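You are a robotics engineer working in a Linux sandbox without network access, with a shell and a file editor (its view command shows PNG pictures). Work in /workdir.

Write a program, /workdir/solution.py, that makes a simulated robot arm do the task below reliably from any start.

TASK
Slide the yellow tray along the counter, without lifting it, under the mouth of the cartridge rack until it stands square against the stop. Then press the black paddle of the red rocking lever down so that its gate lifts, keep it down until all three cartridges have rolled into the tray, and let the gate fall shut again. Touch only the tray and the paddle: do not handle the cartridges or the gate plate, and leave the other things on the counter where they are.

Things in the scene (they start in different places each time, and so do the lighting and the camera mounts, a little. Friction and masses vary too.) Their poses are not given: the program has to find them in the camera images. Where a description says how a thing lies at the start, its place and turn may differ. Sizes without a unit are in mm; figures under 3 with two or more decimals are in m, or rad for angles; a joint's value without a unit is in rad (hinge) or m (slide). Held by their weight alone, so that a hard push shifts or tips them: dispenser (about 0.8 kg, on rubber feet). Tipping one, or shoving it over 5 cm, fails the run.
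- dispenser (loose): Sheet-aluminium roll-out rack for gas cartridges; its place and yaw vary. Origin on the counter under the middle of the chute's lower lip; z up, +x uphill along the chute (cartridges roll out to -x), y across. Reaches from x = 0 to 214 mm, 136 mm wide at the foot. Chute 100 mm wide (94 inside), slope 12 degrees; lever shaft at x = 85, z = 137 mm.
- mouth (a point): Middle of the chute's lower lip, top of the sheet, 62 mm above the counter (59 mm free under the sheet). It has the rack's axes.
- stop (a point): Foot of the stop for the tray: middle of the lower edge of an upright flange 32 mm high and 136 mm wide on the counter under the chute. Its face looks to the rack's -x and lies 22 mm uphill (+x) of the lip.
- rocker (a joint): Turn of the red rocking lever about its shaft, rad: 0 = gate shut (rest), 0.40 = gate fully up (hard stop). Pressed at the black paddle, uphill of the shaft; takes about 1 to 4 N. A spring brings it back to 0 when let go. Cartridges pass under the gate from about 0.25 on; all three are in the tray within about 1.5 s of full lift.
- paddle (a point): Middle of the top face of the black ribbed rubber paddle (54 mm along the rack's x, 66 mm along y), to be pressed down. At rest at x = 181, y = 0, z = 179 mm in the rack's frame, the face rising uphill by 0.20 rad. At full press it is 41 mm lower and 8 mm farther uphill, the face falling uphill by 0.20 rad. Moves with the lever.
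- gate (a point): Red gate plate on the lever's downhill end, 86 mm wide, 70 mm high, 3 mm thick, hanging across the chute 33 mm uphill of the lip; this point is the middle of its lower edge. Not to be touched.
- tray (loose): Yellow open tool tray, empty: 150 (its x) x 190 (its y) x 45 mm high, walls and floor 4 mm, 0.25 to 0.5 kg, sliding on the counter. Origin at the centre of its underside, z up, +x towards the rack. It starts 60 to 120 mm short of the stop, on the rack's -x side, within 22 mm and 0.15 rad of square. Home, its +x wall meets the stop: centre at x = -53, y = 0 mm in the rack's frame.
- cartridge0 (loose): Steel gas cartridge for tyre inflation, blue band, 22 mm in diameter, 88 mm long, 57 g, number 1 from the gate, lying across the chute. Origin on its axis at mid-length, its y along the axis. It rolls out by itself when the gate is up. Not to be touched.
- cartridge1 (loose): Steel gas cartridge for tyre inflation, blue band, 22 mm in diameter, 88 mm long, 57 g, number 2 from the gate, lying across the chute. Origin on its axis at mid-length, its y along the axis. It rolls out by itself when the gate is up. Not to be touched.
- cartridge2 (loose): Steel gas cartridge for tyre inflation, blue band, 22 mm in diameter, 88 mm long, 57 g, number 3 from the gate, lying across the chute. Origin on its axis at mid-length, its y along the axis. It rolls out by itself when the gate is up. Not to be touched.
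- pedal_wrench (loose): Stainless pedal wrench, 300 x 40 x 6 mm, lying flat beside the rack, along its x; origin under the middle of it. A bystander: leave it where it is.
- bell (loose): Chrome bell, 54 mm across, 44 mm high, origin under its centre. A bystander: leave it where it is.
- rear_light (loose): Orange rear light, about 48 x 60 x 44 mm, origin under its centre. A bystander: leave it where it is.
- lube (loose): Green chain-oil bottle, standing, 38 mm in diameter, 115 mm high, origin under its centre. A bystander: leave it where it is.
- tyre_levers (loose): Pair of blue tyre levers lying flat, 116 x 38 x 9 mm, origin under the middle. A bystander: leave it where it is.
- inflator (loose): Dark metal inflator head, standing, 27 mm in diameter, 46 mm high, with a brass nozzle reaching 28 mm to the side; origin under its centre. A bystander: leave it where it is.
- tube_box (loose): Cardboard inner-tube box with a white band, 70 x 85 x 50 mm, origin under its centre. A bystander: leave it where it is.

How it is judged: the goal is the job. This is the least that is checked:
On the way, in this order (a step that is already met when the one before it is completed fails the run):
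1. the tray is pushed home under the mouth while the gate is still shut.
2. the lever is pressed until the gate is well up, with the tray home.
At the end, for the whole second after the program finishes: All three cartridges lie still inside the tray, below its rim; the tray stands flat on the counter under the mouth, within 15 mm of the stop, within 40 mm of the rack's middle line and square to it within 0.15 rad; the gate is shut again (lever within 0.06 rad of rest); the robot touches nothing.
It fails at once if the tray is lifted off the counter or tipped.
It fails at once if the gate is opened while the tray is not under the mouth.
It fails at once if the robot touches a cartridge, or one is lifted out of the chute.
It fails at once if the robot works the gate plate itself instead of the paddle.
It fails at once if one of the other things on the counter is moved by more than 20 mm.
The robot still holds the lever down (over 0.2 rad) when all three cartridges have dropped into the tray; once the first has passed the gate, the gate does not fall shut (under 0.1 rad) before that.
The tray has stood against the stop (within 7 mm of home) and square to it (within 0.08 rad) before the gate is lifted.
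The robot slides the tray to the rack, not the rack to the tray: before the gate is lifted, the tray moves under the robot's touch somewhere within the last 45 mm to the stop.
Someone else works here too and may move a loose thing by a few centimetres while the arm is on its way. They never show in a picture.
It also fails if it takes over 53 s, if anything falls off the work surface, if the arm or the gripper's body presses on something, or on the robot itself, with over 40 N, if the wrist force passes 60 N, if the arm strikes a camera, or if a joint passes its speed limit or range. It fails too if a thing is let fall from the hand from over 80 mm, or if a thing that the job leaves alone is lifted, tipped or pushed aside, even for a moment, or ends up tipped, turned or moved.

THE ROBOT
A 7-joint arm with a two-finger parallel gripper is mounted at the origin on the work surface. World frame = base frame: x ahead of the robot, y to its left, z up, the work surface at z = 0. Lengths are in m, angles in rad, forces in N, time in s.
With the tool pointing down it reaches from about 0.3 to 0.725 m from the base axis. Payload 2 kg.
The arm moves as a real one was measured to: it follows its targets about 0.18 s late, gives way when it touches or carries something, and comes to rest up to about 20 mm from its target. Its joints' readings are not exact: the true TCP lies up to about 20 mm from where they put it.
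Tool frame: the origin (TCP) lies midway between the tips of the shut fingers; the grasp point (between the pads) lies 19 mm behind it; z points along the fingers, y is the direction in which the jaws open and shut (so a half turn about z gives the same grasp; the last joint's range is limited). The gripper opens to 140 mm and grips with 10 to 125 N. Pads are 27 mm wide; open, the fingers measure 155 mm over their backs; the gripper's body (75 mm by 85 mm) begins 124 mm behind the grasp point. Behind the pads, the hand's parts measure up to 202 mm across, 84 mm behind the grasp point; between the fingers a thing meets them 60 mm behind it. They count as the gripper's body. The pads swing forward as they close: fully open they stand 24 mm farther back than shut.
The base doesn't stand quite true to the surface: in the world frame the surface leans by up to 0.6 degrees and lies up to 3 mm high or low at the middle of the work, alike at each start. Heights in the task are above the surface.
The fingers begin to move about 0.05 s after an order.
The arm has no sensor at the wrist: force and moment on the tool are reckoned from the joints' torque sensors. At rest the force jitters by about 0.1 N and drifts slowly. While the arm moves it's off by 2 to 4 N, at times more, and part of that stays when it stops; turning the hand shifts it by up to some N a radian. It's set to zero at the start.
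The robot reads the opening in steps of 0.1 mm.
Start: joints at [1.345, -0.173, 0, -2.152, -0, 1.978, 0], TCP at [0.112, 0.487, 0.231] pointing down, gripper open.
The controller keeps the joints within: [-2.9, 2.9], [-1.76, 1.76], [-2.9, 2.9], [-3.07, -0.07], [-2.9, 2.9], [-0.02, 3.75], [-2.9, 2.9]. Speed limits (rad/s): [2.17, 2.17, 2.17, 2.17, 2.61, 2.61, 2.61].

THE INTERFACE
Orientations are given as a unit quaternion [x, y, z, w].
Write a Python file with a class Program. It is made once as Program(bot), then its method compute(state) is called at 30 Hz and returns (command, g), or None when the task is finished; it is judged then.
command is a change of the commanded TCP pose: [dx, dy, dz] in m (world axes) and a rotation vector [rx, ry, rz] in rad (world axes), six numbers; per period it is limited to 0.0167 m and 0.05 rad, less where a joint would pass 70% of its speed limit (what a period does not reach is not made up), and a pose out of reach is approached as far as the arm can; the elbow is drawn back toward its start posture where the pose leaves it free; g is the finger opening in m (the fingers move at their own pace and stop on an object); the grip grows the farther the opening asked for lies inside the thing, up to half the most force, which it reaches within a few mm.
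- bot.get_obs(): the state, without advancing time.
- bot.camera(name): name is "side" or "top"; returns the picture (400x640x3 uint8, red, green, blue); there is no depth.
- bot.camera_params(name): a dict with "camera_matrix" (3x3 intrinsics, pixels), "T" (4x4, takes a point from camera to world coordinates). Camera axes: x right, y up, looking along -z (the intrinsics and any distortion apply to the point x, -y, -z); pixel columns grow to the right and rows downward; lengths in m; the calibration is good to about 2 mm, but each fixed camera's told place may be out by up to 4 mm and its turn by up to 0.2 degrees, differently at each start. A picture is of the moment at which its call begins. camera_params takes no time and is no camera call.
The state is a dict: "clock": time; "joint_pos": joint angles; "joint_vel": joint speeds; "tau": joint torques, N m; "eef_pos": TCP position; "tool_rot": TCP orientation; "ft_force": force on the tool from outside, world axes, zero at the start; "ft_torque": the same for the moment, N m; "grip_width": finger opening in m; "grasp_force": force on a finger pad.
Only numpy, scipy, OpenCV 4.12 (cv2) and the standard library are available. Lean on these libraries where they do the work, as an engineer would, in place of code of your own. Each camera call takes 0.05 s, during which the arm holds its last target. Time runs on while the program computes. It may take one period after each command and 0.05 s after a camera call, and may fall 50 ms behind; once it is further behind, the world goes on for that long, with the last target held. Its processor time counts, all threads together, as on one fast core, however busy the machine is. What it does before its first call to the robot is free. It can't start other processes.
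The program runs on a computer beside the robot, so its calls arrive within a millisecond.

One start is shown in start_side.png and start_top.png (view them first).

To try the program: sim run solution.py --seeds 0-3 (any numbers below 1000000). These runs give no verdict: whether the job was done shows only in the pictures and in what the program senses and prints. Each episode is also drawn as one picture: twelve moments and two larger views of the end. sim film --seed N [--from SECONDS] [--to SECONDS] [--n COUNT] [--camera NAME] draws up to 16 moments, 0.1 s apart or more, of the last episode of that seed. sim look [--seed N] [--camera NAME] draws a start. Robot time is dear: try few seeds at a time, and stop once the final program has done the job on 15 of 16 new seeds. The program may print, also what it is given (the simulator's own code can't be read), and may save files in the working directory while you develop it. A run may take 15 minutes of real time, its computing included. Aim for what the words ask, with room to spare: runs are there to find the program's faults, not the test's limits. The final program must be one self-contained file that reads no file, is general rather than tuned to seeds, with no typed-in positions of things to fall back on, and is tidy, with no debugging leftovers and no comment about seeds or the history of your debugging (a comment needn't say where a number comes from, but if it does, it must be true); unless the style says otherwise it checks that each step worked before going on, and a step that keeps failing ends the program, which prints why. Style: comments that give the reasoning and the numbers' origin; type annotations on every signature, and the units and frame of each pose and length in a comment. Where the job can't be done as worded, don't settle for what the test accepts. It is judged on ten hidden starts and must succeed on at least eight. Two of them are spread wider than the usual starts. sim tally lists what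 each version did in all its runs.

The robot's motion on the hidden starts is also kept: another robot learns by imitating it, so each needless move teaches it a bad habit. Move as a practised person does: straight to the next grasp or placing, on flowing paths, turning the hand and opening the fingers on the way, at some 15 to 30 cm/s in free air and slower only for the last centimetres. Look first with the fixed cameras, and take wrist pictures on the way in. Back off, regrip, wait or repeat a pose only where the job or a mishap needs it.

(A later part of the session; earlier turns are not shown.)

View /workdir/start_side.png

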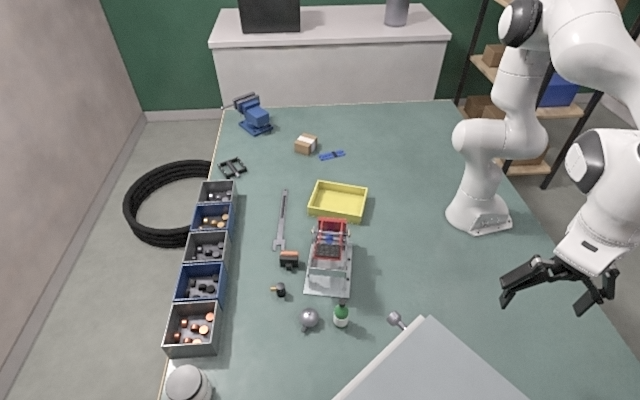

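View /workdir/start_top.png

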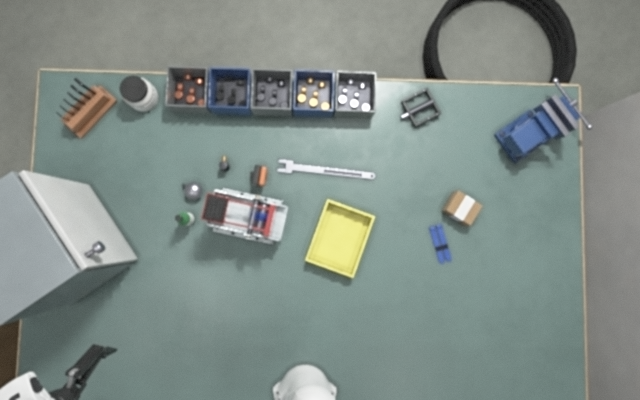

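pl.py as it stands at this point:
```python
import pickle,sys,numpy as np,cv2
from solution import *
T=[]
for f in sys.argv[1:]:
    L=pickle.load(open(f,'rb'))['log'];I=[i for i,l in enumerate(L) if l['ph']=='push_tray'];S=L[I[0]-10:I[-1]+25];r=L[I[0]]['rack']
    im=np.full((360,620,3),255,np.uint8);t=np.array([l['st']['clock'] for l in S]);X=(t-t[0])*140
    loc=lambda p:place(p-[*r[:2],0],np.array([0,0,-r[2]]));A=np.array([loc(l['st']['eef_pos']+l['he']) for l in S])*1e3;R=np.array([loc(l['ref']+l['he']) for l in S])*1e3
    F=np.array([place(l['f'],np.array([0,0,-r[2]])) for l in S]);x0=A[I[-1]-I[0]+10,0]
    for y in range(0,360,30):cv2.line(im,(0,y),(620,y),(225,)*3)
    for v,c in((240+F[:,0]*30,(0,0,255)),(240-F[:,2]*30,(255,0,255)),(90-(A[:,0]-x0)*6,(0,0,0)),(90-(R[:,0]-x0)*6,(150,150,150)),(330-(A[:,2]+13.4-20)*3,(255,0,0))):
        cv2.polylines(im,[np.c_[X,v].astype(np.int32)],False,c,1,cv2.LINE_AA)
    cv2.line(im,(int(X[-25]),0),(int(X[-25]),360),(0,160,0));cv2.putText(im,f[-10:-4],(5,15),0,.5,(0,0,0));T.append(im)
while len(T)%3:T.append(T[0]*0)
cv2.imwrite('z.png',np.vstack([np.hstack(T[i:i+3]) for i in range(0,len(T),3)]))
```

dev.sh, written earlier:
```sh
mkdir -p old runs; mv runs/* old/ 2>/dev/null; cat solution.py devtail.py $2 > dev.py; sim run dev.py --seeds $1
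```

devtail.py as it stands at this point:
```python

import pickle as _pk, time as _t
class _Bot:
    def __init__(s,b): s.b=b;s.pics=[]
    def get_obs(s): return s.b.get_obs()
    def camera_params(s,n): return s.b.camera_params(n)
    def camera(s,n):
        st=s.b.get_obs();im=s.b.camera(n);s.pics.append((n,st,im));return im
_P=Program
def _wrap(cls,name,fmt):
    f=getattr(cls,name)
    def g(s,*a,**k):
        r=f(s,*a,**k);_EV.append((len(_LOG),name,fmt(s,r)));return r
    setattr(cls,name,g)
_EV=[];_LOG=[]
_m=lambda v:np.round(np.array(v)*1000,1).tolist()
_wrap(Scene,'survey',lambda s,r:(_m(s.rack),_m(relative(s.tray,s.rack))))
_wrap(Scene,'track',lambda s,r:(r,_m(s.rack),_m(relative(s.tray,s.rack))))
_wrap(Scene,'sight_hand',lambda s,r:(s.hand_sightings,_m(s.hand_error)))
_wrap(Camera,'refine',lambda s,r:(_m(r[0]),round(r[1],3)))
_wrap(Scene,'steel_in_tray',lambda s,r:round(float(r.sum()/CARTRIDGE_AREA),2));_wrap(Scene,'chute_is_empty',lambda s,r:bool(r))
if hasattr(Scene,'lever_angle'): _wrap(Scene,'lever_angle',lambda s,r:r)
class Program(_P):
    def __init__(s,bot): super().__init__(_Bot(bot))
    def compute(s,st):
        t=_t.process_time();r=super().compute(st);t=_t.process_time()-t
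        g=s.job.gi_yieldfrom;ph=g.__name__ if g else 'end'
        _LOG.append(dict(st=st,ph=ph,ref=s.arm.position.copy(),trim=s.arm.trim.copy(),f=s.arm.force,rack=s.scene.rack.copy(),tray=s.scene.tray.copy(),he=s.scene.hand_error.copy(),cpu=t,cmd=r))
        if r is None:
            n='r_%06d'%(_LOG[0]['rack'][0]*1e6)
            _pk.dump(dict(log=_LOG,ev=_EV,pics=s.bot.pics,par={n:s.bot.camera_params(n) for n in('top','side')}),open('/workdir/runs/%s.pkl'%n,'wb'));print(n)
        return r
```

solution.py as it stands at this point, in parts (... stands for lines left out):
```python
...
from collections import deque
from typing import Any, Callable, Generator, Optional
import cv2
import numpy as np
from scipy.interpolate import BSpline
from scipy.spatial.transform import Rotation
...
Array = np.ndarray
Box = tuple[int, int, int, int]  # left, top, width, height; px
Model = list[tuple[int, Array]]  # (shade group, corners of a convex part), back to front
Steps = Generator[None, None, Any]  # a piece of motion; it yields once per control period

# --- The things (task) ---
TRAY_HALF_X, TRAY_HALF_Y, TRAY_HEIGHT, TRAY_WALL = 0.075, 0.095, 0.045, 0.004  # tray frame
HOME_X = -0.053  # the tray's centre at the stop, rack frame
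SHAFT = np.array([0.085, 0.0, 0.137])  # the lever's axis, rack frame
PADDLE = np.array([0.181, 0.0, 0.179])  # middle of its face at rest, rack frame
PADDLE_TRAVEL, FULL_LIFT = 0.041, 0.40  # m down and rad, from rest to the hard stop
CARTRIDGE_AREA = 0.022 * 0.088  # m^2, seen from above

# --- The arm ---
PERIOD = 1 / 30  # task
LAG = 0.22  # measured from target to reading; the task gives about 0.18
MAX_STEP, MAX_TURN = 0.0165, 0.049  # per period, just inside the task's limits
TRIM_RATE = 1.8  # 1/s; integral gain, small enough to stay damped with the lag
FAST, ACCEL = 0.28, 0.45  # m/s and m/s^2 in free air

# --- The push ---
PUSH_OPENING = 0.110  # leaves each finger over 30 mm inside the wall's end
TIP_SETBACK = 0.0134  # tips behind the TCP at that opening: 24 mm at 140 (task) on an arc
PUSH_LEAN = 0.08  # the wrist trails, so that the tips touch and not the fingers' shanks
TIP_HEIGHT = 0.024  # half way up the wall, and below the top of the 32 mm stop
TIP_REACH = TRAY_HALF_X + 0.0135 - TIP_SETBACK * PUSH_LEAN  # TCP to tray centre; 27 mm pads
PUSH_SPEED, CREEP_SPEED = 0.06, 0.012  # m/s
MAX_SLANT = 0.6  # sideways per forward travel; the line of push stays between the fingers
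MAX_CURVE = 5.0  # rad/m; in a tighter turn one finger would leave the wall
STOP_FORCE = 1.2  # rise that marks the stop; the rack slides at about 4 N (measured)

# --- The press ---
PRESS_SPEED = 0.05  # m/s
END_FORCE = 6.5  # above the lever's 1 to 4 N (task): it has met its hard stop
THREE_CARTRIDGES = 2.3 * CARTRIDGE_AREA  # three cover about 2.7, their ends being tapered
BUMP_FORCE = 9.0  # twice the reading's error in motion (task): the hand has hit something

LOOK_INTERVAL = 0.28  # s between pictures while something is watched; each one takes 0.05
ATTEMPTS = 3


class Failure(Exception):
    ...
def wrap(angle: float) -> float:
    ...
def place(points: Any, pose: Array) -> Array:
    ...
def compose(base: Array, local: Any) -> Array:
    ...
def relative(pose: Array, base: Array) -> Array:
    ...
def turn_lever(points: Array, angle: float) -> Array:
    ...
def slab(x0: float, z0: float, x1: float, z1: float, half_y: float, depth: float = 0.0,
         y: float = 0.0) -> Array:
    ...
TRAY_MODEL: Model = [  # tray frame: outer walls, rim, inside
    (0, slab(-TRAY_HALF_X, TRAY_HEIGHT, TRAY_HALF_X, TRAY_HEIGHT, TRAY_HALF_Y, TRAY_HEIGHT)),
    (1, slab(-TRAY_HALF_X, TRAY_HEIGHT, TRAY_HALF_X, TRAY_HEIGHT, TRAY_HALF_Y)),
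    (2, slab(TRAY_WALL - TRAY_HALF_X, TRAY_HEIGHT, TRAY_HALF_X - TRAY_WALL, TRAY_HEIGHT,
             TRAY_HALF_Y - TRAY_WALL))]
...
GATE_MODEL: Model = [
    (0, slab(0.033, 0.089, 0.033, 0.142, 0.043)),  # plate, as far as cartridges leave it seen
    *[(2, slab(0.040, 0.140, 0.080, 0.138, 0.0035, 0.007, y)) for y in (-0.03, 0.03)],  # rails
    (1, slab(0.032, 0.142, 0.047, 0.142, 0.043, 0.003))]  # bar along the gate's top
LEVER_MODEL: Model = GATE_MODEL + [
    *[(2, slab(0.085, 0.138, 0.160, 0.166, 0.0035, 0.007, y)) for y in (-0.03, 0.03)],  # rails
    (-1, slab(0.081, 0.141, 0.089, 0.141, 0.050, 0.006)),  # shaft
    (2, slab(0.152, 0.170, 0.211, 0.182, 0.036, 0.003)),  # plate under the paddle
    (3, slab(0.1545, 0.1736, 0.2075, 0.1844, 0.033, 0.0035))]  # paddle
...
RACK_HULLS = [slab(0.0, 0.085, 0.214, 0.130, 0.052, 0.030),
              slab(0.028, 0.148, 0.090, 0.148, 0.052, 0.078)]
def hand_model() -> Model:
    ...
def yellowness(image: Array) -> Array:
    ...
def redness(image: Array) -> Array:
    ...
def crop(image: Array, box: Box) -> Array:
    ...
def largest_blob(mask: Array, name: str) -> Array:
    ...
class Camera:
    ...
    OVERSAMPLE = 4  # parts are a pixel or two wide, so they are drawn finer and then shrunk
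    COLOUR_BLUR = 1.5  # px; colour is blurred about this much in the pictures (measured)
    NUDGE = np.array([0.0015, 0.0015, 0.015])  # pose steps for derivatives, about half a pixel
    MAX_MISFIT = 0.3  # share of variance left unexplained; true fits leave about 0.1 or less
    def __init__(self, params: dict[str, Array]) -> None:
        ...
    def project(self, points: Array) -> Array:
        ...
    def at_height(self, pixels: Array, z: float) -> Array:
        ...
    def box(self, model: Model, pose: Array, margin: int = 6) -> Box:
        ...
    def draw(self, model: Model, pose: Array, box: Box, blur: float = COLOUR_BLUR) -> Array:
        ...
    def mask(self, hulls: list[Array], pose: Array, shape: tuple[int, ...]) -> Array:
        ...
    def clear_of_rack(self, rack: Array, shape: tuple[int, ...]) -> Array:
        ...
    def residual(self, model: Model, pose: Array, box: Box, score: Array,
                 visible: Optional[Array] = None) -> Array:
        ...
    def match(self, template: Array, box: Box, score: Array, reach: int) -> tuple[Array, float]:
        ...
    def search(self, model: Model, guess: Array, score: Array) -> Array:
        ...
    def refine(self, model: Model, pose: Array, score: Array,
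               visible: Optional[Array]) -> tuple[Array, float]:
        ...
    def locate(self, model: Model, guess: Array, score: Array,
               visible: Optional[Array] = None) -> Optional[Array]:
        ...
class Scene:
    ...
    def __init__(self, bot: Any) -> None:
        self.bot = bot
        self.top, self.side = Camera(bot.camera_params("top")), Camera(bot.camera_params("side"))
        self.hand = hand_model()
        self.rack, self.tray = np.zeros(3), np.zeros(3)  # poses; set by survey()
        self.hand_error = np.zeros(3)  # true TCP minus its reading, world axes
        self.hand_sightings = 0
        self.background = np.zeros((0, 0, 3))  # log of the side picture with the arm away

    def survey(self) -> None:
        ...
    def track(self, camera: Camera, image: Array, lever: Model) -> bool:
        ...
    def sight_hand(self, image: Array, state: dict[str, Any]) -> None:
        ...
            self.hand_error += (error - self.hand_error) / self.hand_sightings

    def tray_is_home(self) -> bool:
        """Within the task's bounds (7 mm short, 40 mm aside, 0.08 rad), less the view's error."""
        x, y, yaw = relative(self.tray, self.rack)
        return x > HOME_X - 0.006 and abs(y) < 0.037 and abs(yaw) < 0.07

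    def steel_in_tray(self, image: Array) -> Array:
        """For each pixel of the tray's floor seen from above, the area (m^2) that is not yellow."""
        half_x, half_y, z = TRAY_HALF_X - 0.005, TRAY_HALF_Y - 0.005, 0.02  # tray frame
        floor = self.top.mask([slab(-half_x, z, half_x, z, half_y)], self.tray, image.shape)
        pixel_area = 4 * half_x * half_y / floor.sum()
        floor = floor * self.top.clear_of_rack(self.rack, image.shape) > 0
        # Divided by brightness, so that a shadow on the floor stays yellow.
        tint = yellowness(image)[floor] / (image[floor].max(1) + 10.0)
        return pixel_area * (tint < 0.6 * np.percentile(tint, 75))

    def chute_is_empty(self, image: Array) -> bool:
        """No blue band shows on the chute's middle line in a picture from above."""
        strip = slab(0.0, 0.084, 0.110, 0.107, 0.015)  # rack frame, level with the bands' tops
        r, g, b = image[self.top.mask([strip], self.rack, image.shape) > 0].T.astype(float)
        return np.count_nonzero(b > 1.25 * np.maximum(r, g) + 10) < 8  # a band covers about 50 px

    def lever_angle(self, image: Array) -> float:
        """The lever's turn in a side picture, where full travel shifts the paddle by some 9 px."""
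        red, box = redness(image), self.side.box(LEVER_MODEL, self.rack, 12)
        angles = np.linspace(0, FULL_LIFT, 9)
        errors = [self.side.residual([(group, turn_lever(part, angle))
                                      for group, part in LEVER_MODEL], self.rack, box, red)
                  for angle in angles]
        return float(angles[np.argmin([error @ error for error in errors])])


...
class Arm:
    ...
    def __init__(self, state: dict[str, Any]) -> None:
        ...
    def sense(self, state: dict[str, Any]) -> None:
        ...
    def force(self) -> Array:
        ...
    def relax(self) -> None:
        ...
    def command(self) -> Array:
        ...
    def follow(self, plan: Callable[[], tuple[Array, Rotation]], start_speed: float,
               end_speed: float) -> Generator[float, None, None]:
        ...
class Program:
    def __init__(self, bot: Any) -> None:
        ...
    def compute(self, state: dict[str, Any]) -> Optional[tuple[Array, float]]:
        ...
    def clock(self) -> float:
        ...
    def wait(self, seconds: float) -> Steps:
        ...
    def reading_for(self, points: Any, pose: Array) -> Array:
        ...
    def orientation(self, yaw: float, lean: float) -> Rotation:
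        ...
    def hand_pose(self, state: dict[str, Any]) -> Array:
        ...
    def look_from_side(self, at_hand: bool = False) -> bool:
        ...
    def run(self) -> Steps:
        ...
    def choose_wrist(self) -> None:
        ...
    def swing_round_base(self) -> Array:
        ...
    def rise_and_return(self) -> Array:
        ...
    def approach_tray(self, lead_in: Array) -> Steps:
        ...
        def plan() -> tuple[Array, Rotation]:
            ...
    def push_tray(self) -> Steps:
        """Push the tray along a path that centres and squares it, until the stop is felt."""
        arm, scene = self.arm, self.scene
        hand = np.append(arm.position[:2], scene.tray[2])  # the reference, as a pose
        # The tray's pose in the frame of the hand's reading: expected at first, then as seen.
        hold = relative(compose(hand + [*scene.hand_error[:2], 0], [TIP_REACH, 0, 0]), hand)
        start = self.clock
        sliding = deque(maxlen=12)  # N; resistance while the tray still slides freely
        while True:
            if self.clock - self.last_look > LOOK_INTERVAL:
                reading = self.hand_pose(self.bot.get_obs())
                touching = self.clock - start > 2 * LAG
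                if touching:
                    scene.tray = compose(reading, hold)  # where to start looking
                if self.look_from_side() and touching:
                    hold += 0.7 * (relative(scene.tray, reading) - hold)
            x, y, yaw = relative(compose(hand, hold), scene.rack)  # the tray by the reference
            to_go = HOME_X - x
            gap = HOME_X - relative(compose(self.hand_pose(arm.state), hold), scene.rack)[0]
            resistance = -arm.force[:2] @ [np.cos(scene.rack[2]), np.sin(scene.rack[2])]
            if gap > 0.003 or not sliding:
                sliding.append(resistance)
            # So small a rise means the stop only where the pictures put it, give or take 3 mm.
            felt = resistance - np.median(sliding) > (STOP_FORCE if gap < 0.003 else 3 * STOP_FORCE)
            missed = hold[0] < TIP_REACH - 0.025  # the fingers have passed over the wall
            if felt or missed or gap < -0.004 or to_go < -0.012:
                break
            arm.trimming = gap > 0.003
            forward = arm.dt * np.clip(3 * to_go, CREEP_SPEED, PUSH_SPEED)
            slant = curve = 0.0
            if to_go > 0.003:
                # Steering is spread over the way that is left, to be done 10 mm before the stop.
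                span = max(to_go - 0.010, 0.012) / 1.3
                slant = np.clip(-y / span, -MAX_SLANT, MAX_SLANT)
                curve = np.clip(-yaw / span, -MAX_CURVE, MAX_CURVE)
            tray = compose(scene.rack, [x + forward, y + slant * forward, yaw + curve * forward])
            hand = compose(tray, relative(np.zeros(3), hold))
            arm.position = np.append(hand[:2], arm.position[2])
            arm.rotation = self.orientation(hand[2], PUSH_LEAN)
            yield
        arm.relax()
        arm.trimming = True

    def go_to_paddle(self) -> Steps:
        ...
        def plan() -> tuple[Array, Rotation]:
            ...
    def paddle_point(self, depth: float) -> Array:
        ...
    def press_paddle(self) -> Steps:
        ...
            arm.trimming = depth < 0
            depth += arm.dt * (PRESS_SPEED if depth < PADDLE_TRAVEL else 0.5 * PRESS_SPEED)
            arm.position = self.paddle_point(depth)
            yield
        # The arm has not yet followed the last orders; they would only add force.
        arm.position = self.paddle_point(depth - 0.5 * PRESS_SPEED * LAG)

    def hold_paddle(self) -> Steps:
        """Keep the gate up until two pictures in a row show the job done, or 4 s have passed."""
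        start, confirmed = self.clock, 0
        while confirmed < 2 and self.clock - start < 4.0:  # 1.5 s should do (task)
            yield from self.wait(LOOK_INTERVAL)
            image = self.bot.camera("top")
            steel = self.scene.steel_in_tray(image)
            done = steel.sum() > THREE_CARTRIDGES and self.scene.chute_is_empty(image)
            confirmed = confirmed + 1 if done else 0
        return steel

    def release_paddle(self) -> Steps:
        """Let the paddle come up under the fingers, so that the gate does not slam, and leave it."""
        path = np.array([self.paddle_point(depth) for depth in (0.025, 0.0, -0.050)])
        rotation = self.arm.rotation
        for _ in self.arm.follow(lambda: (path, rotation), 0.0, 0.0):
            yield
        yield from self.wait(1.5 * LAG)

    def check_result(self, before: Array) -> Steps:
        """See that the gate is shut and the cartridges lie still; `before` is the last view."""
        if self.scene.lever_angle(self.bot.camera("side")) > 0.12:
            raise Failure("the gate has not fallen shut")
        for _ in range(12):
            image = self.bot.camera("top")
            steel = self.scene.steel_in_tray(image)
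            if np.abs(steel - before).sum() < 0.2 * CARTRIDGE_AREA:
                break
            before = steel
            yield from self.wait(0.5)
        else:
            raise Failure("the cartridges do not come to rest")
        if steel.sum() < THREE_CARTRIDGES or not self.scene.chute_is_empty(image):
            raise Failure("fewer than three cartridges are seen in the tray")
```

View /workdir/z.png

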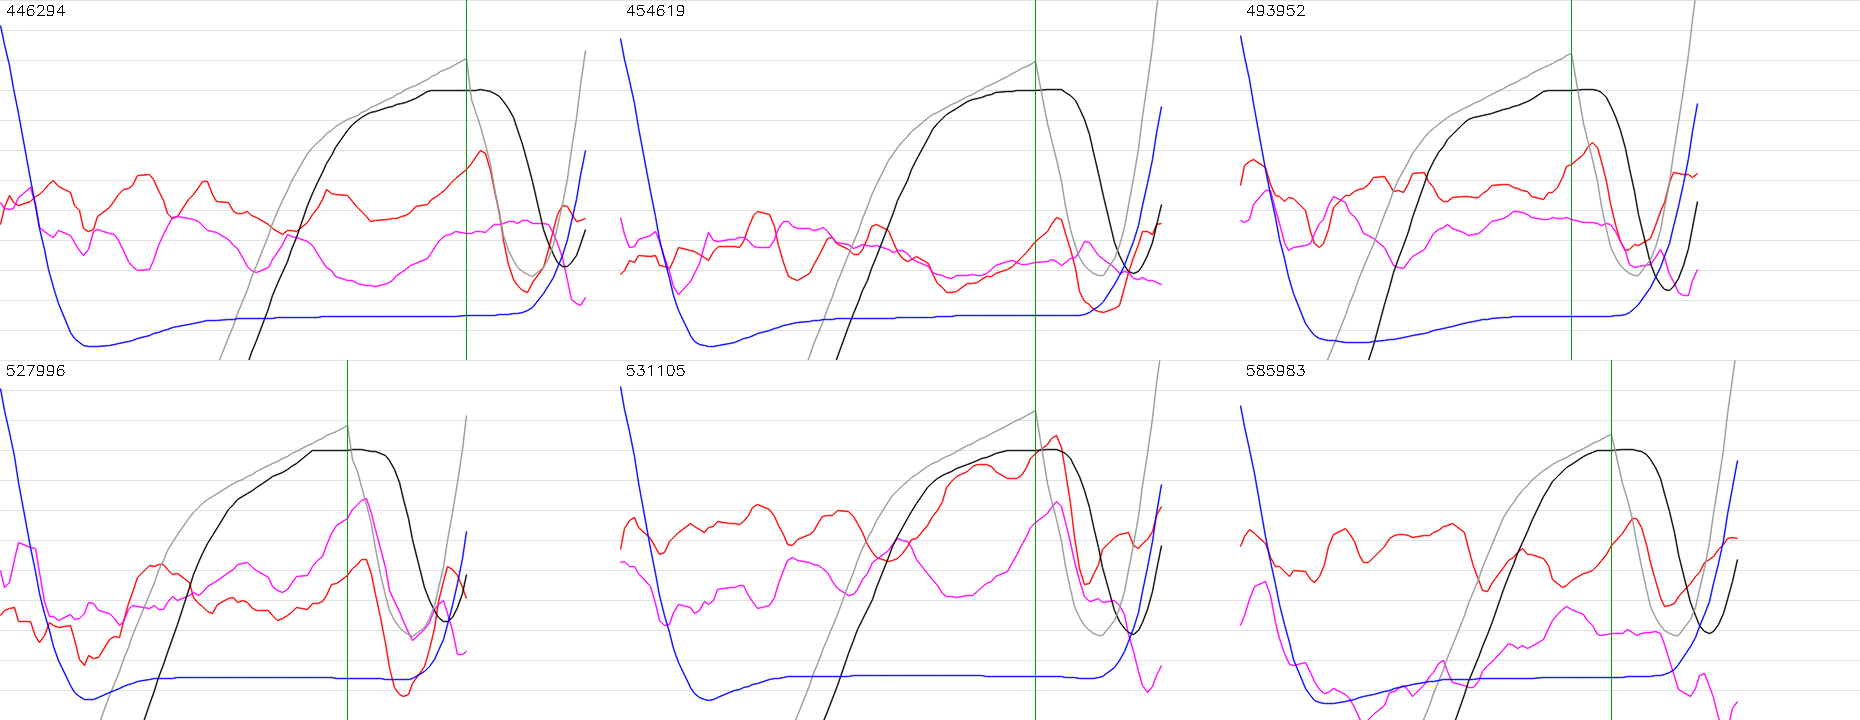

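```bash
cd /workdir; head -6 ed.py > edh.py; cp edh.py ed.py; cat >> ed.py <<'E'
    pass
E
cat > ed.py <<'E'
s=open('solution.py').read()
def rep(a,b):
    global s
    assert s.count(a)==1,a; s=s.replace(a,b)
def between(a,b,new):
    global s
    i=s.index(a);j=s.index(b,i) if b else len(s);s=s[:i]+new+s[j:]
E
cp ed.py edh.py; cat >> ed.py <<'E'
between("TIP_HEIGHT =","\n","TIP_HEIGHT = 0.028  # the arm sinks about 9 mm past it (measured), to the wall's middle")
between("STOP_FORCE =","\n","NEAR_STOP = 0.008  # twice the worst error seen in the pictured gap between tray and stop\nPUSH_FORCE = 3.5  # most allowed above the tray's friction; the rack slid at about 4 in a trial")
rep("        self.hand_error = np.zeros(3)  # true","        self.stop_x = HOME_X  # where the tray's centre appears when it meets the stop, rack frame\n        self.hand_error = np.zeros(3)  # true")
rep("x > HOME_X - 0.006","x > self.stop_x - 0.006")
between("        start = self.clock\n        sliding","        while True:","""        start, lowest = self.clock, arm.position[2] - 0.010
        sliding = deque(maxlen=20)  # resistance while the tray still slides freely
        recent = deque(maxlen=7)  # (reading, resistance) over the last 0.2 s
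""")
between("            if gap > 0.003 or not","            forward =","""            if gap > NEAR_STOP or not sliding:
                sliding.append(resistance)
            recent.append((arm.state["eef_pos"], resistance))
            # In motion the force is too noisy to show a gentle touch, but the stall is sharp:
            # the hand makes under a fifth of its creep while the force grows.
            advance = (recent[-1][0] - recent[0][0]) @ heading
            stalled = advance < 0.0004 and resistance > recent[0][1] + 0.4
            if gap < NEAR_STOP and stalled:
                scene.stop_x = HOME_X - gap
                break
            missed = hold[0] < TIP_REACH - 0.025  # the fingers have passed over the wall
            blocked = stalled and resistance - np.median(sliding) > PUSH_FORCE
            if missed or blocked or gap < -0.005 or to_go < -0.015:
                break
            arm.trimming = gap > NEAR_STOP
""")
rep("resistance = -arm.force[:2] @ [np.cos(scene.rack[2]), np.sin(scene.rack[2])]","heading = np.array([np.cos(scene.rack[2]), np.sin(scene.rack[2]), 0])\n            resistance = -arm.force @ heading")
rep("            arm.position = np.append(hand[:2], arm.position[2])\n","""            # The fingers may sink but not rise: their rubber could drag the wall up.
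            height = np.clip(arm.state["eef_pos"][2], lowest, arm.position[2])
            arm.position = np.append(hand[:2], height)
""")
between("THREE_CARTRIDGES =","\n","ROLL_TIME = 1.5  # s from full lift until all are in the tray (task)")
between("    def steel_in_tray","    def chute_is",'''    def steel_in_tray(self, image: Array) -> Array:
        """What is not yellow on the tray's floor, seen from above: cartridges' worth per pixel."""
        half_x, half_y, z = TRAY_HALF_X - 0.005, TRAY_HALF_Y - 0.005, 0.02  # tray frame
        floor = self.top.mask([slab(-half_x, z, half_x, z, half_y)], self.tray, image.shape)
        pixel_area = 4 * half_x * half_y / floor.sum()
        floor = floor * self.top.clear_of_rack(self.rack, image.shape) > 0
        # Divided by brightness, so that a shadow on the floor stays yellow.
        tint = yellowness(image)[floor] / (image[floor].max(1) + 10.0)
        return (tint < 0.6 * np.percentile(tint, 75)) * pixel_area / CARTRIDGE_AREA

    def track_full_tray(self, image: Array) -> bool:
        """Find the tray from above by its two ends, where no cartridges lie; true if seen."""
        middle = slab(-0.11, 0.03, 0.11, 0.03, 0.06)  # tray frame
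        visible = (self.top.clear_of_rack(self.rack, image.shape)
                   * (1 - self.top.mask([middle], self.tray, image.shape)))
        tray = self.top.locate(TRAY_MODEL, self.tray, yellowness(image), visible)
        if tray is not None:
            self.tray = tray
        return tray is not None

''')
between("CARTRIDGE_AREA =","\n","CARTRIDGE_AREA = 0.87 * 0.022 * 0.088  # m^2 from above; 0.87 for the tapered ends (measured)")
rep("strip = slab(0.0, 0.084, 0.110, 0.107, 0.015)","strip = slab(0.010, 0.086, 0.110, 0.107, 0.015)")
between("    def hold_paddle","    def release_paddle",'''    def hold_paddle(self) -> Steps:
        """Keep the gate up until two pictures in a row show the job done; gives the last view."""
        start, confirmed = self.clock, 0
        while confirmed < 2 and self.clock - start < 4 * ROLL_TIME:
            yield from self.wait(LOOK_INTERVAL)
            image = self.bot.camera("top")
            steel = self.scene.steel_in_tray(image)
            # One may bounce back out of sight under the lip; given time, an empty chute will do.
            arrived = steel.sum() > 2.6 or self.clock - start > ROLL_TIME
            confirmed = confirmed + 1 if arrived and self.scene.chute_is_empty(image) else 0
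        return steel

''')
rep("< 0.2 * CARTRIDGE_AREA:","< 0.2:")
between("        if steel.sum() < THREE",None,'''        if steel.sum() < 1.5 or not self.scene.chute_is_empty(image):  # one may be under the lip
            raise Failure("not all cartridges have reached the tray")
        self.scene.track_full_tray(image)
''')
open('solution.py','w').write(s)
E
python3 ed.py; sed -i 's/r.sum()\/CARTRIDGE_AREA/r.sum()/' devtail.py
python3 - <<'E'
s=open('/workdir/summ.py').read()
import re
s=re.sub(r";t=c.locate.*",";t=L[-1]['tray']",s)
open('/workdir/summ.py','w').write(s)
E
sh dev.sh 7-15 | grep -v drawn; python3 summ.py runs/*; python3 pl.py runs/*
```

View /workdir/z.png

```text
seed 7: ran (12.92 s)
  peaks (forces smoothed over 0.04 s; joint_speed as a share of its limit): {'wrist_N': 7.44, 'joint_speed': 0.32}
  printed:
    r_496049
seed 8: ran (13.98 s)
  peaks (forces smoothed over 0.04 s; joint_speed as a share of its limit): {'wrist_N': 7.57, 'joint_speed': 0.31}
  printed:
    r_456009
seed 9: ran (13.8 s, 0.05 s of it while the program computed)
  peaks (forces smoothed over 0.04 s; joint_speed as a share of its limit): {'wrist_N': 7.05, 'joint_speed': 0.31}
  printed:
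    r_497911
seed 10: ran (14.0 s)
  peaks (forces smoothed over 0.04 s; joint_speed as a share of its limit): {'wrist_N': 9.99, 'joint_speed': 0.32}
  printed:
    r_510915
seed 11: ran (13.47 s)
  peaks (forces smoothed over 0.04 s; joint_speed as a share of its limit): {'wrist_N': 7.17, 'joint_speed': 0.32}
  printed:
    r_517608
seed 12: ran (13.83 s)
  peaks (forces smoothed over 0.04 s; joint_speed as a share of its limit): {'wrist_N': 10.62, 'joint_speed': 0.33}
  printed:
    r_556585
seed 13: ran (13.87 s)
  peaks (forces smoothed over 0.04 s; joint_speed as a share of its limit): {'wrist_N': 7.62, 'joint_speed': 0.35}
  printed:
    r_461078
seed 14: ran (14.35 s)
  peaks (forces smoothed over 0.04 s; joint_speed as a share of its limit): {'wrist_N': 7.35, 'joint_speed': 0.31}
  printed:
    r_466702
seed 15: ran (14.22 s)
  peaks (forces smoothed over 0.04 s; joint_speed as a share of its limit): {'wrist_N': 10.66, 'joint_speed': 0.33}
  printed:
    r_473166
9 run
runs/r_456009.pkl rack,tray0 ([456.0, 148.3, 1760.5], [-156.4, 6.9, 27.7]) he [-4.  5. -5.] 3 3
   [('appro', 0.0), ('push_', 3.9), ('go_to', 6.5), ('press', 8.9), ('hold_', 10.4), ('relea', 10.9), ('check', 12.1), ('end', 12.6)] cpu 28
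   track [(-156, 7, 25), (-157, 7, 23), (-156, 7, 25), (-156, 8, 23), (-155, 7, 29), (-152, 7, 54), (-140, 5, 38), (-118, 2, 21), (-98, 1, 11), (-82, 1, -2), (-67, 0, -2), (-57, 0, 0), (-54, 0, -2), (-53, 0, -5), (-52, 0, -6), (-54, -1, 2)]
   gate vs start [array([-0.6,  0.4,  2. ]), array([-0.7,  0.6, -0.3]), array([-1.2,  0.5,  2.3])] tray end [-62.   -0.5   3.5] tipz 13..35 maxmisfit 0.1
   press at [190.8  -1.7 145.2] F [-0.2 -0.5  8. ] [3.0, 3.11, 2.91, 2.9] [True, True, True] [0.0] q7min -2.24
runs/r_461078.pkl rack,tray0 ([461.1, 105.7, 1363.2], [-164.4, -9.8, -16.3]) he [-1.7  5.1 -5.8] 3 3
   [('appro', 0.0), ('push_', 3.9), ('go_to', 6.6), ('press', 9.1), ('hold_', 10.7), ('relea', 11.3), ('end', 12.5)] cpu 24
   track [(-164, -10, -16), (-164, -10, -17), (-164, -10, -16), (-164, -10, -16), (-164, -10, -16), (-160, -10, 18), (-149, -11, 20), (-130, -11, 15), (-112, -9, 8), (-94, -5, 5), (-76, 0, 3), (-62, 2, 2), (-57, 2, 2), (-55, 2, 3), (-55, 2, 3), (-54, 3, 5)]
   gate vs start [array([-0.5, -0.4,  1.6]), array([-0.4, -0.4,  2.3]), array([-1.1, -0.3,  9.1])] tray end [-55.2   3.5   1.6] tipz 13..43 maxmisfit 0.059
   press at [192.8  -1.5 143.6] F [-0.2  0.3  8.1] [3.34, 3.36, 3.33] [True, True, True] [0.0] q7min -1.86
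runs/r_466702.pkl rack,tray0 ([466.7, 126.7, 1775.1], [-157.7, 3.7, -45.6]) he [-8.4  7.2 -7.4] 3 3
   [('appro', 0.0), ('push_', 4.0), ('go_to', 6.7), ('press', 9.1), ('hold_', 10.7), ('relea', 11.3), ('check', 12.5), ('end', 13.0)] cpu 25
   track [(-157, 4, -48), (-157, 4, -49), (-158, 4, -51), (-157, 3, -53), (-156, 2, -56), (-152, 1, -17), (-140, -2, -9), (-117, -4, -14), (-98, -2, -11), (-81, -1, -15), (-65, 0, -8), (-56, 0, 2), (-54, 0, 3), (-52, 0, 3), (-51, 0, -2), (-53, 3, 11)]
   gate vs start [array([ -0.8,   0.1, -11. ]), array([ -0.6,   0.1, -11.8]), array([ 0.4, -0.3, -6.7])] tray end [-55.7   3.1   8. ] tipz 14..35 maxmisfit 0.098
   press at [190.8  -0.8 142.2] F [-2.2 -0.5  7.2] [3.11, 2.99, 2.52, 2.5] [True, True, True] [0.0] q7min -2.22
runs/r_473166.pkl rack,tray0 ([473.2, 36.8, 1303.6], [-147.9, -8.7, 131.3]) he [-5.9  5.7 -6. ] 3 3
   [('appro', 0.0), ('push_', 4.2), ('go_to', 6.7), ('press', 9.2), ('hold_', 11.0), ('relea', 11.6), ('end', 12.8)] cpu 26
   track [(-148, -9, 134), (-148, -9, 138), (-148, -9, 135), (-147, -10, 142), (-147, -10, 139), (-143, -10, 168), (-132, -10, 140), (-108, -9, 85), (-87, -4, 39), (-71, 0, 10), (-60, 2, 3), (-55, 2, 0), (-52, 2, -3), (-52, 2, -7), (-52, 3, -8)]
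   gate vs start [array([-0.4,  0.6, -7. ]), array([-0.4,  0.3, -5.9]), array([  2. ,   0.7, -12.7])] tray end [-52.5   3.  -11.9] tipz 12..41 maxmisfit 0.111
   press at [192.3  -1.8 142.5] F [-4.1 -0.8 11.4] [2.81, 2.77, 2.78] [True, True, True] [0.0] q7min -2.13
runs/r_496049.pkl rack,tray0 ([496.0, 18.3, 1407.3], [-112.5, 13.4, 148.6]) he [-5.3  3.6 -3.6] 3 3
   [('appro', 0.0), ('push_', 4.2), ('go_to', 5.9), ('press', 8.3), ('hold_', 9.8), ('relea', 10.3), ('end', 11.5)] cpu 28
   track [(-113, 13, 160), (-113, 13, 161), (-113, 13, 162), (-113, 14, 160), (-113, 13, 157), (-112, 13, 182), (-101, 10, 141), (-80, 3, 45), (-60, 1, 0), (-54, 0, -4), (-54, 0, -8), (-54, 0, -9), (-54, 1, -9)]
   gate vs start [array([-0.9, -0.1,  1.1]), array([-0.8, -0. ,  0.3]), array([ 2.5, -0.8, 10.8])] tray end [-55.3   0.4  -8.2] tipz 13..36 maxmisfit 0.073
   press at [191.6  -1.9 145.8] F [-2.7 -0.3  8.3] [2.9, 2.89, 2.9] [True, True, True] [0.0] q7min -2.21
runs/r_497911.pkl rack,tray0 ([497.9, 75.2, 1740.6], [-154.0, 9.7, 71.0]) he [ 3.6  5.8 -7.4] 3 3
   [('appro', 0.0), ('push_', 4.2), ('go_to', 6.6), ('press', 9.0), ('hold_', 10.6), ('relea', 11.2), ('end', 12.3)] cpu 37
   track [(-154, 10, 72), (-154, 10, 72), (-154, 10, 71), (-154, 10, 71), (-154, 10, 72), (-152, 10, 104), (-137, 7, 82), (-114, 4, 52), (-96, 4, 31), (-79, 2, 9), (-64, 1, -3), (-57, 1, -4), (-55, 1, -6), (-55, 1, -5), (-54, 4, -3)]
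   gate vs start [array([ -0.5,   0.8, -13.8]), array([ -0.5,   2.6, -24.5]), array([  0.6,   1.8, -12.8])] tray end [-55.3   3.9  -3.5] tipz 14..34 maxmisfit 0.135
   press at [190.2  -0.3 141.6] F [-2.1 -0.   5.4] [3.01, 3.03, 3.12] [True, True, True] [0.0] q7min -2.37
runs/r_510915.pkl rack,tray0 ([510.9, 94.9, 1351.2], [-163.3, 7.2, 126.3]) he [-3.   2.8 -2.7] 3 3
   [('appro', 0.0), ('push_', 4.0), ('go_to', 6.7), ('press', 9.2), ('hold_', 10.8), ('relea', 11.4), ('end', 12.6)] cpu 25
   track [(-164, 7, 138), (-164, 7, 138), (-164, 7, 139), (-164, 7, 138), (-164, 7, 139), (-160, 7, 181), (-148, 5, 134), (-128, 2, 98), (-106, 2, 56), (-89, 2, 24), (-73, 2, 0), (-61, 2, -7), (-56, 2, -3), (-55, 2, -1), (-54, 2, 0), (-55, 1, -7)]
   gate vs start [array([-0.6, -0.3, -5.3]), array([-0.3, -0.6, -5.5]), array([ 1.3, -0. , -4.6])] tray end [-54.8   1.4 -10.8] tipz 13..39 maxmisfit 0.141
   press at [190.7  -1.5 147.1] F [-5.1 -0.2  9.4] [2.97, 2.93, 2.92] [True, True, True] [0.0] q7min -2.07
runs/r_517608.pkl rack,tray0 ([517.6, 2.1, 1299.2], [-131.2, 2.0, 6.7]) he [-6.6  4.2 -4. ] 3 3
   [('appro', 0.0), ('push_', 4.3), ('go_to', 6.4), ('press', 8.8), ('hold_', 10.3), ('relea', 10.9), ('end', 12.1)] cpu 26
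   track [(-132, 2, -7), (-132, 2, -7), (-132, 2, -4), (-131, 2, -7), (-130, 2, -1), (-127, 2, 18), (-116, 0, 22), (-96, -3, 2), (-74, -3, -9), (-60, 0, 2), (-55, 0, -2), (-53, 0, -5), (-52, 0, 1), (-52, -1, 6)]
   gate vs start [array([-0.8,  0.1,  0.4]), array([-0.9,  0.1, -0.4]), array([ 1.2, -0.2,  7.8])] tray end [-54.7  -0.9  10.9] tipz 13..37 maxmisfit 0.172
   press at [191.1  -1.5 145.5] F [-1.2 -0.3  9.2] [2.92, 2.89, 2.9] [True, True, True] [0.0] q7min -2.01
runs/r_556585.pkl rack,tray0 ([556.6, 141.1, 1384.7], [-142.7, 21.6, -101.2]) he [-3.7  7.  -7.4] 3 3
   [('appro', 0.0), ('push_', 3.8), ('go_to', 6.4), ('press', 8.8), ('hold_', 10.6), ('relea', 11.2), ('end', 12.4)] cpu 32
   track [(-142, 22, -89), (-142, 22, -89), (-142, 22, -89), (-143, 21, -90), (-143, 21, -88), (-138, 21, -51), (-124, 15, -28), (-106, 7, -12), (-87, 0, -9), (-68, -2, -1), (-58, -2, 4), (-54, -2, 2), (-52, -2, 5), (-51, -2, 5), (-50, -2, 4), (-51, -2, -5)]
   gate vs start [array([-0.7,  0.9, -5.6]), array([-0.5,  0.7, -0.6]), array([  0.5,   1.4, -10.4])] tray end [-53.5  -2.3  -3.8] tipz 20..38 maxmisfit 0.098
   press at [191.8  -4.6 143.4] F [-4.5  0.3  8.8] [3.0, 2.98, 3.0] [True, True, True] [0.0] q7min -1.72
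```

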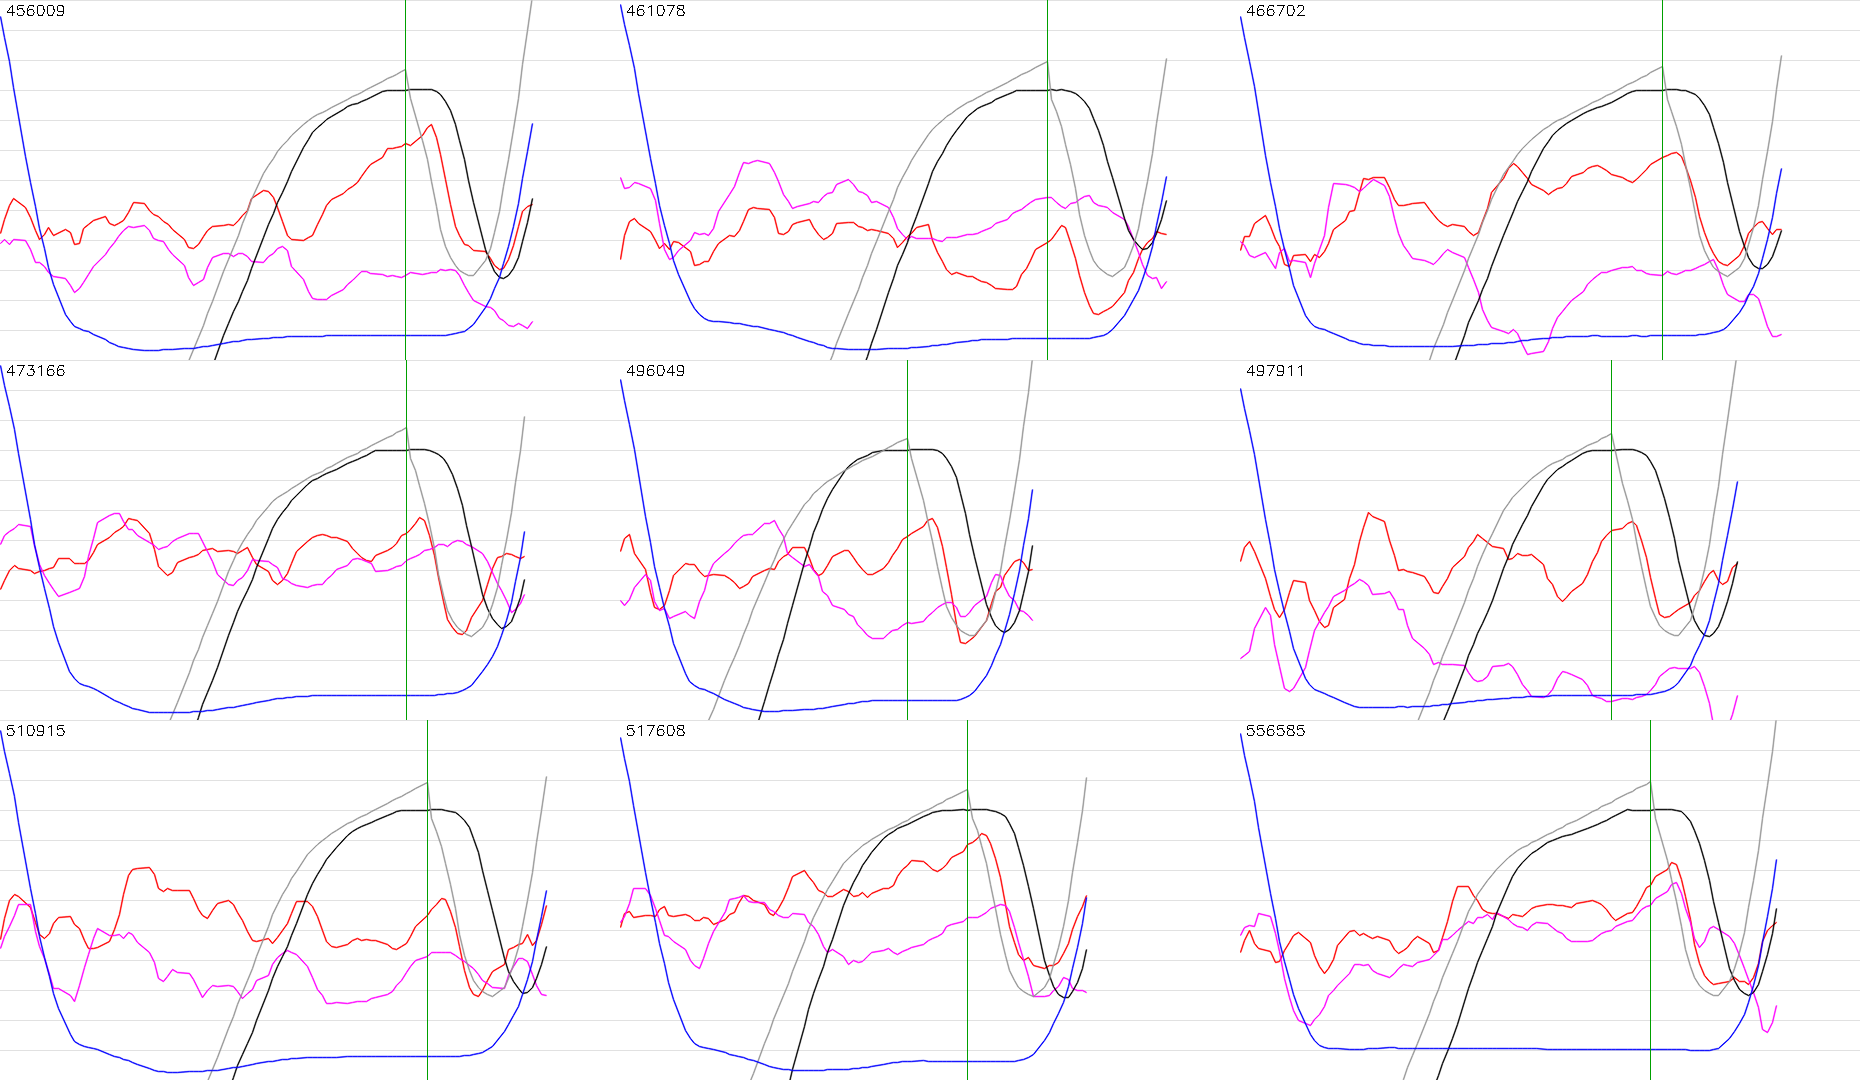

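```bash
cd /workdir; cat > df.py <<'E'
import pickle,sys,numpy as np,cv2
T=[]
for f in sys.argv[1:]:
    d=pickle.load(open(f,'rb'));P=[p[2] for p in d['pics'] if p[0]=='top'];a,b=P[0][110:330,130:520,::-1],P[-1][110:330,130:520,::-1]
    z=cv2.resize(cv2.addWeighted(a,.35,b,.65,0),None,fx=1.7,fy=1.7,interpolation=cv2.INTER_CUBIC);cv2.putText(z,f[-10:-4],(5,15),0,.5,(0,0,255));T.append(z)
while len(T)%3:T.append(T[0]*0)
cv2.imwrite('z.png',np.vstack([np.hstack(T[i:i+3]) for i in range(0,len(T),3)]))
E
python3 df.py runs/*
```

View /workdir/z.png

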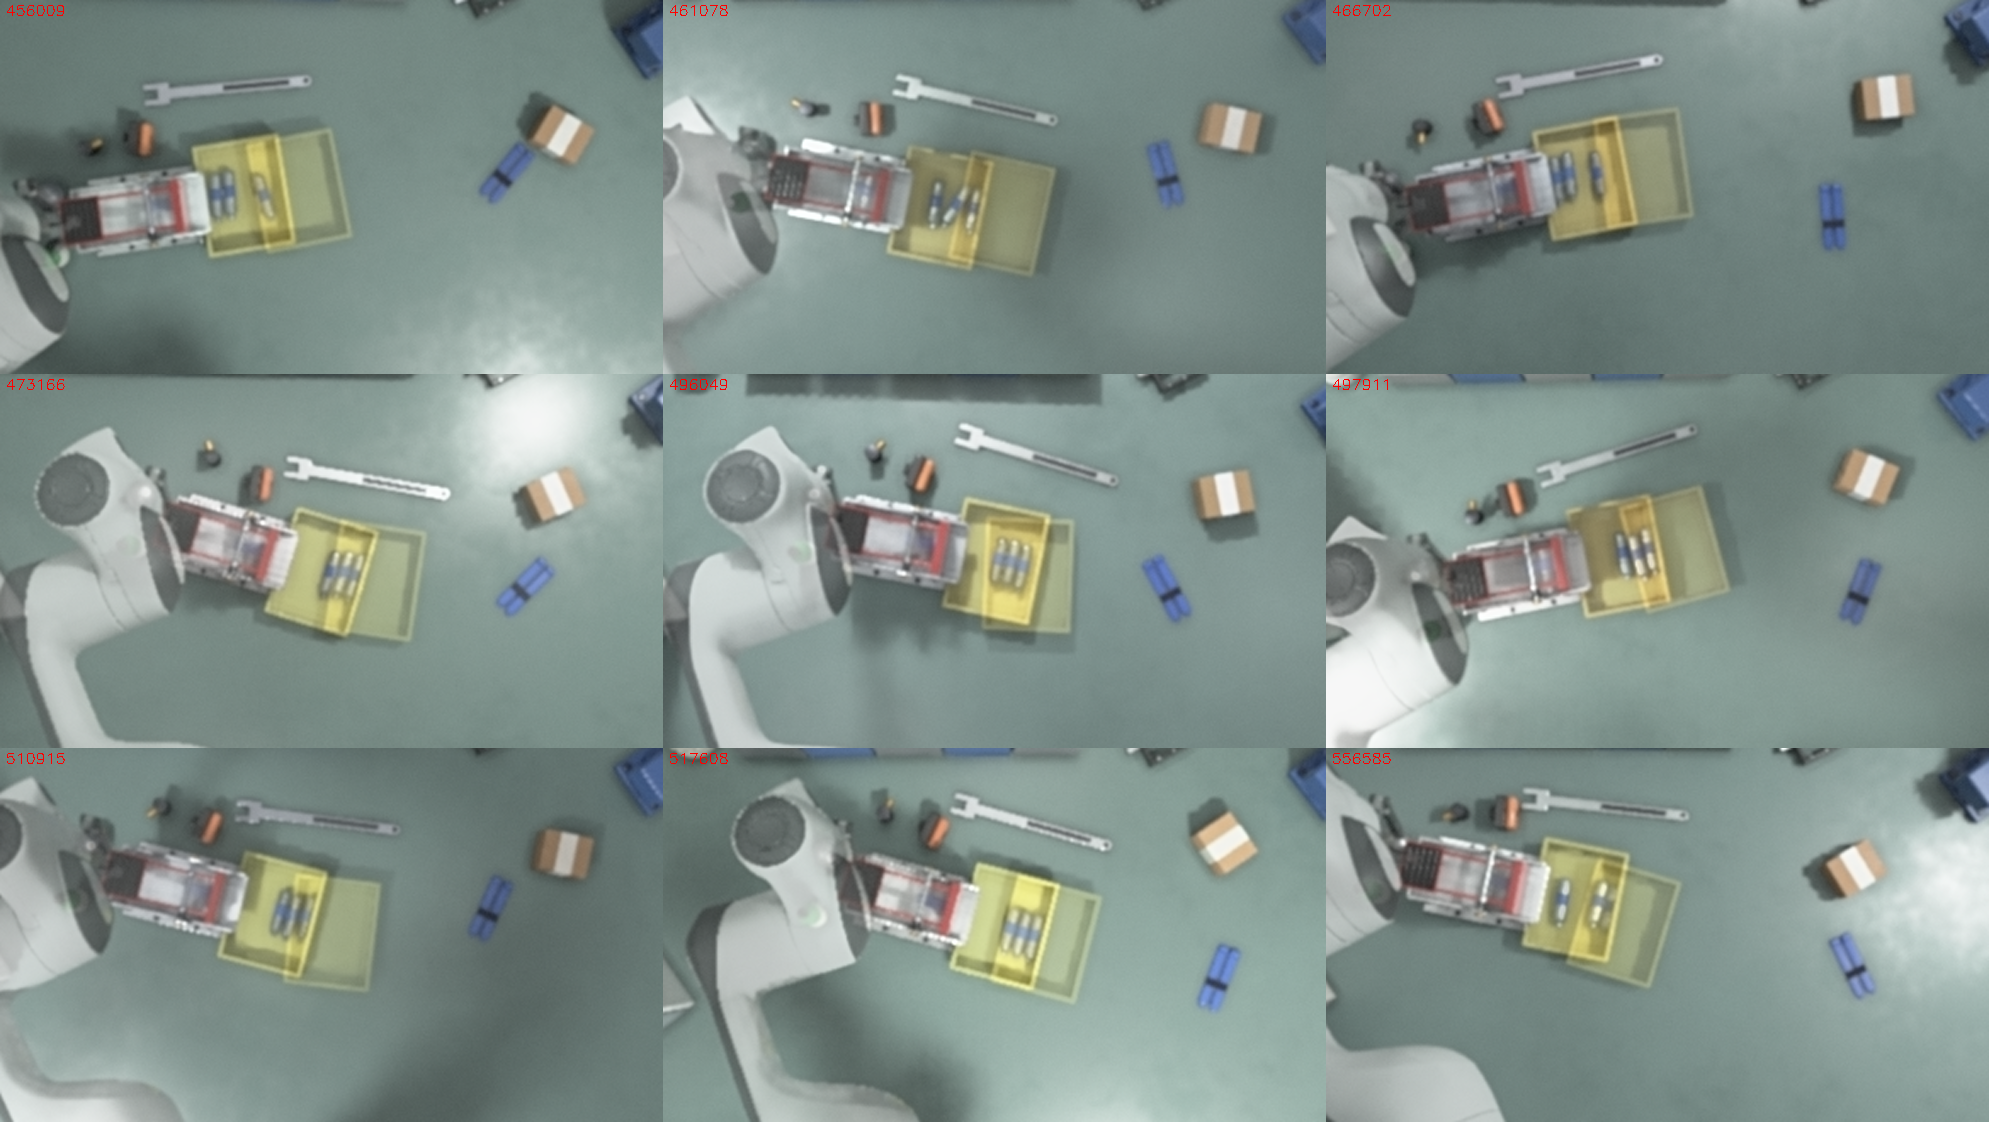

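```bash
cd /workdir; python3 - <<'E'
import pickle,cv2,numpy as np
d=pickle.load(open('data/s0.pkl','rb'))
a=cv2.resize(d['top'][150:400,0:200,::-1],None,fx=4,fy=4,interpolation=cv2.INTER_CUBIC);b=cv2.resize(d['side'][150:400,340:540,::-1],None,fx=4,fy=4,interpolation=cv2.INTER_CUBIC)
cv2.imwrite('z.png',np.hstack([a,b]))
E
```

View /workdir/z.png

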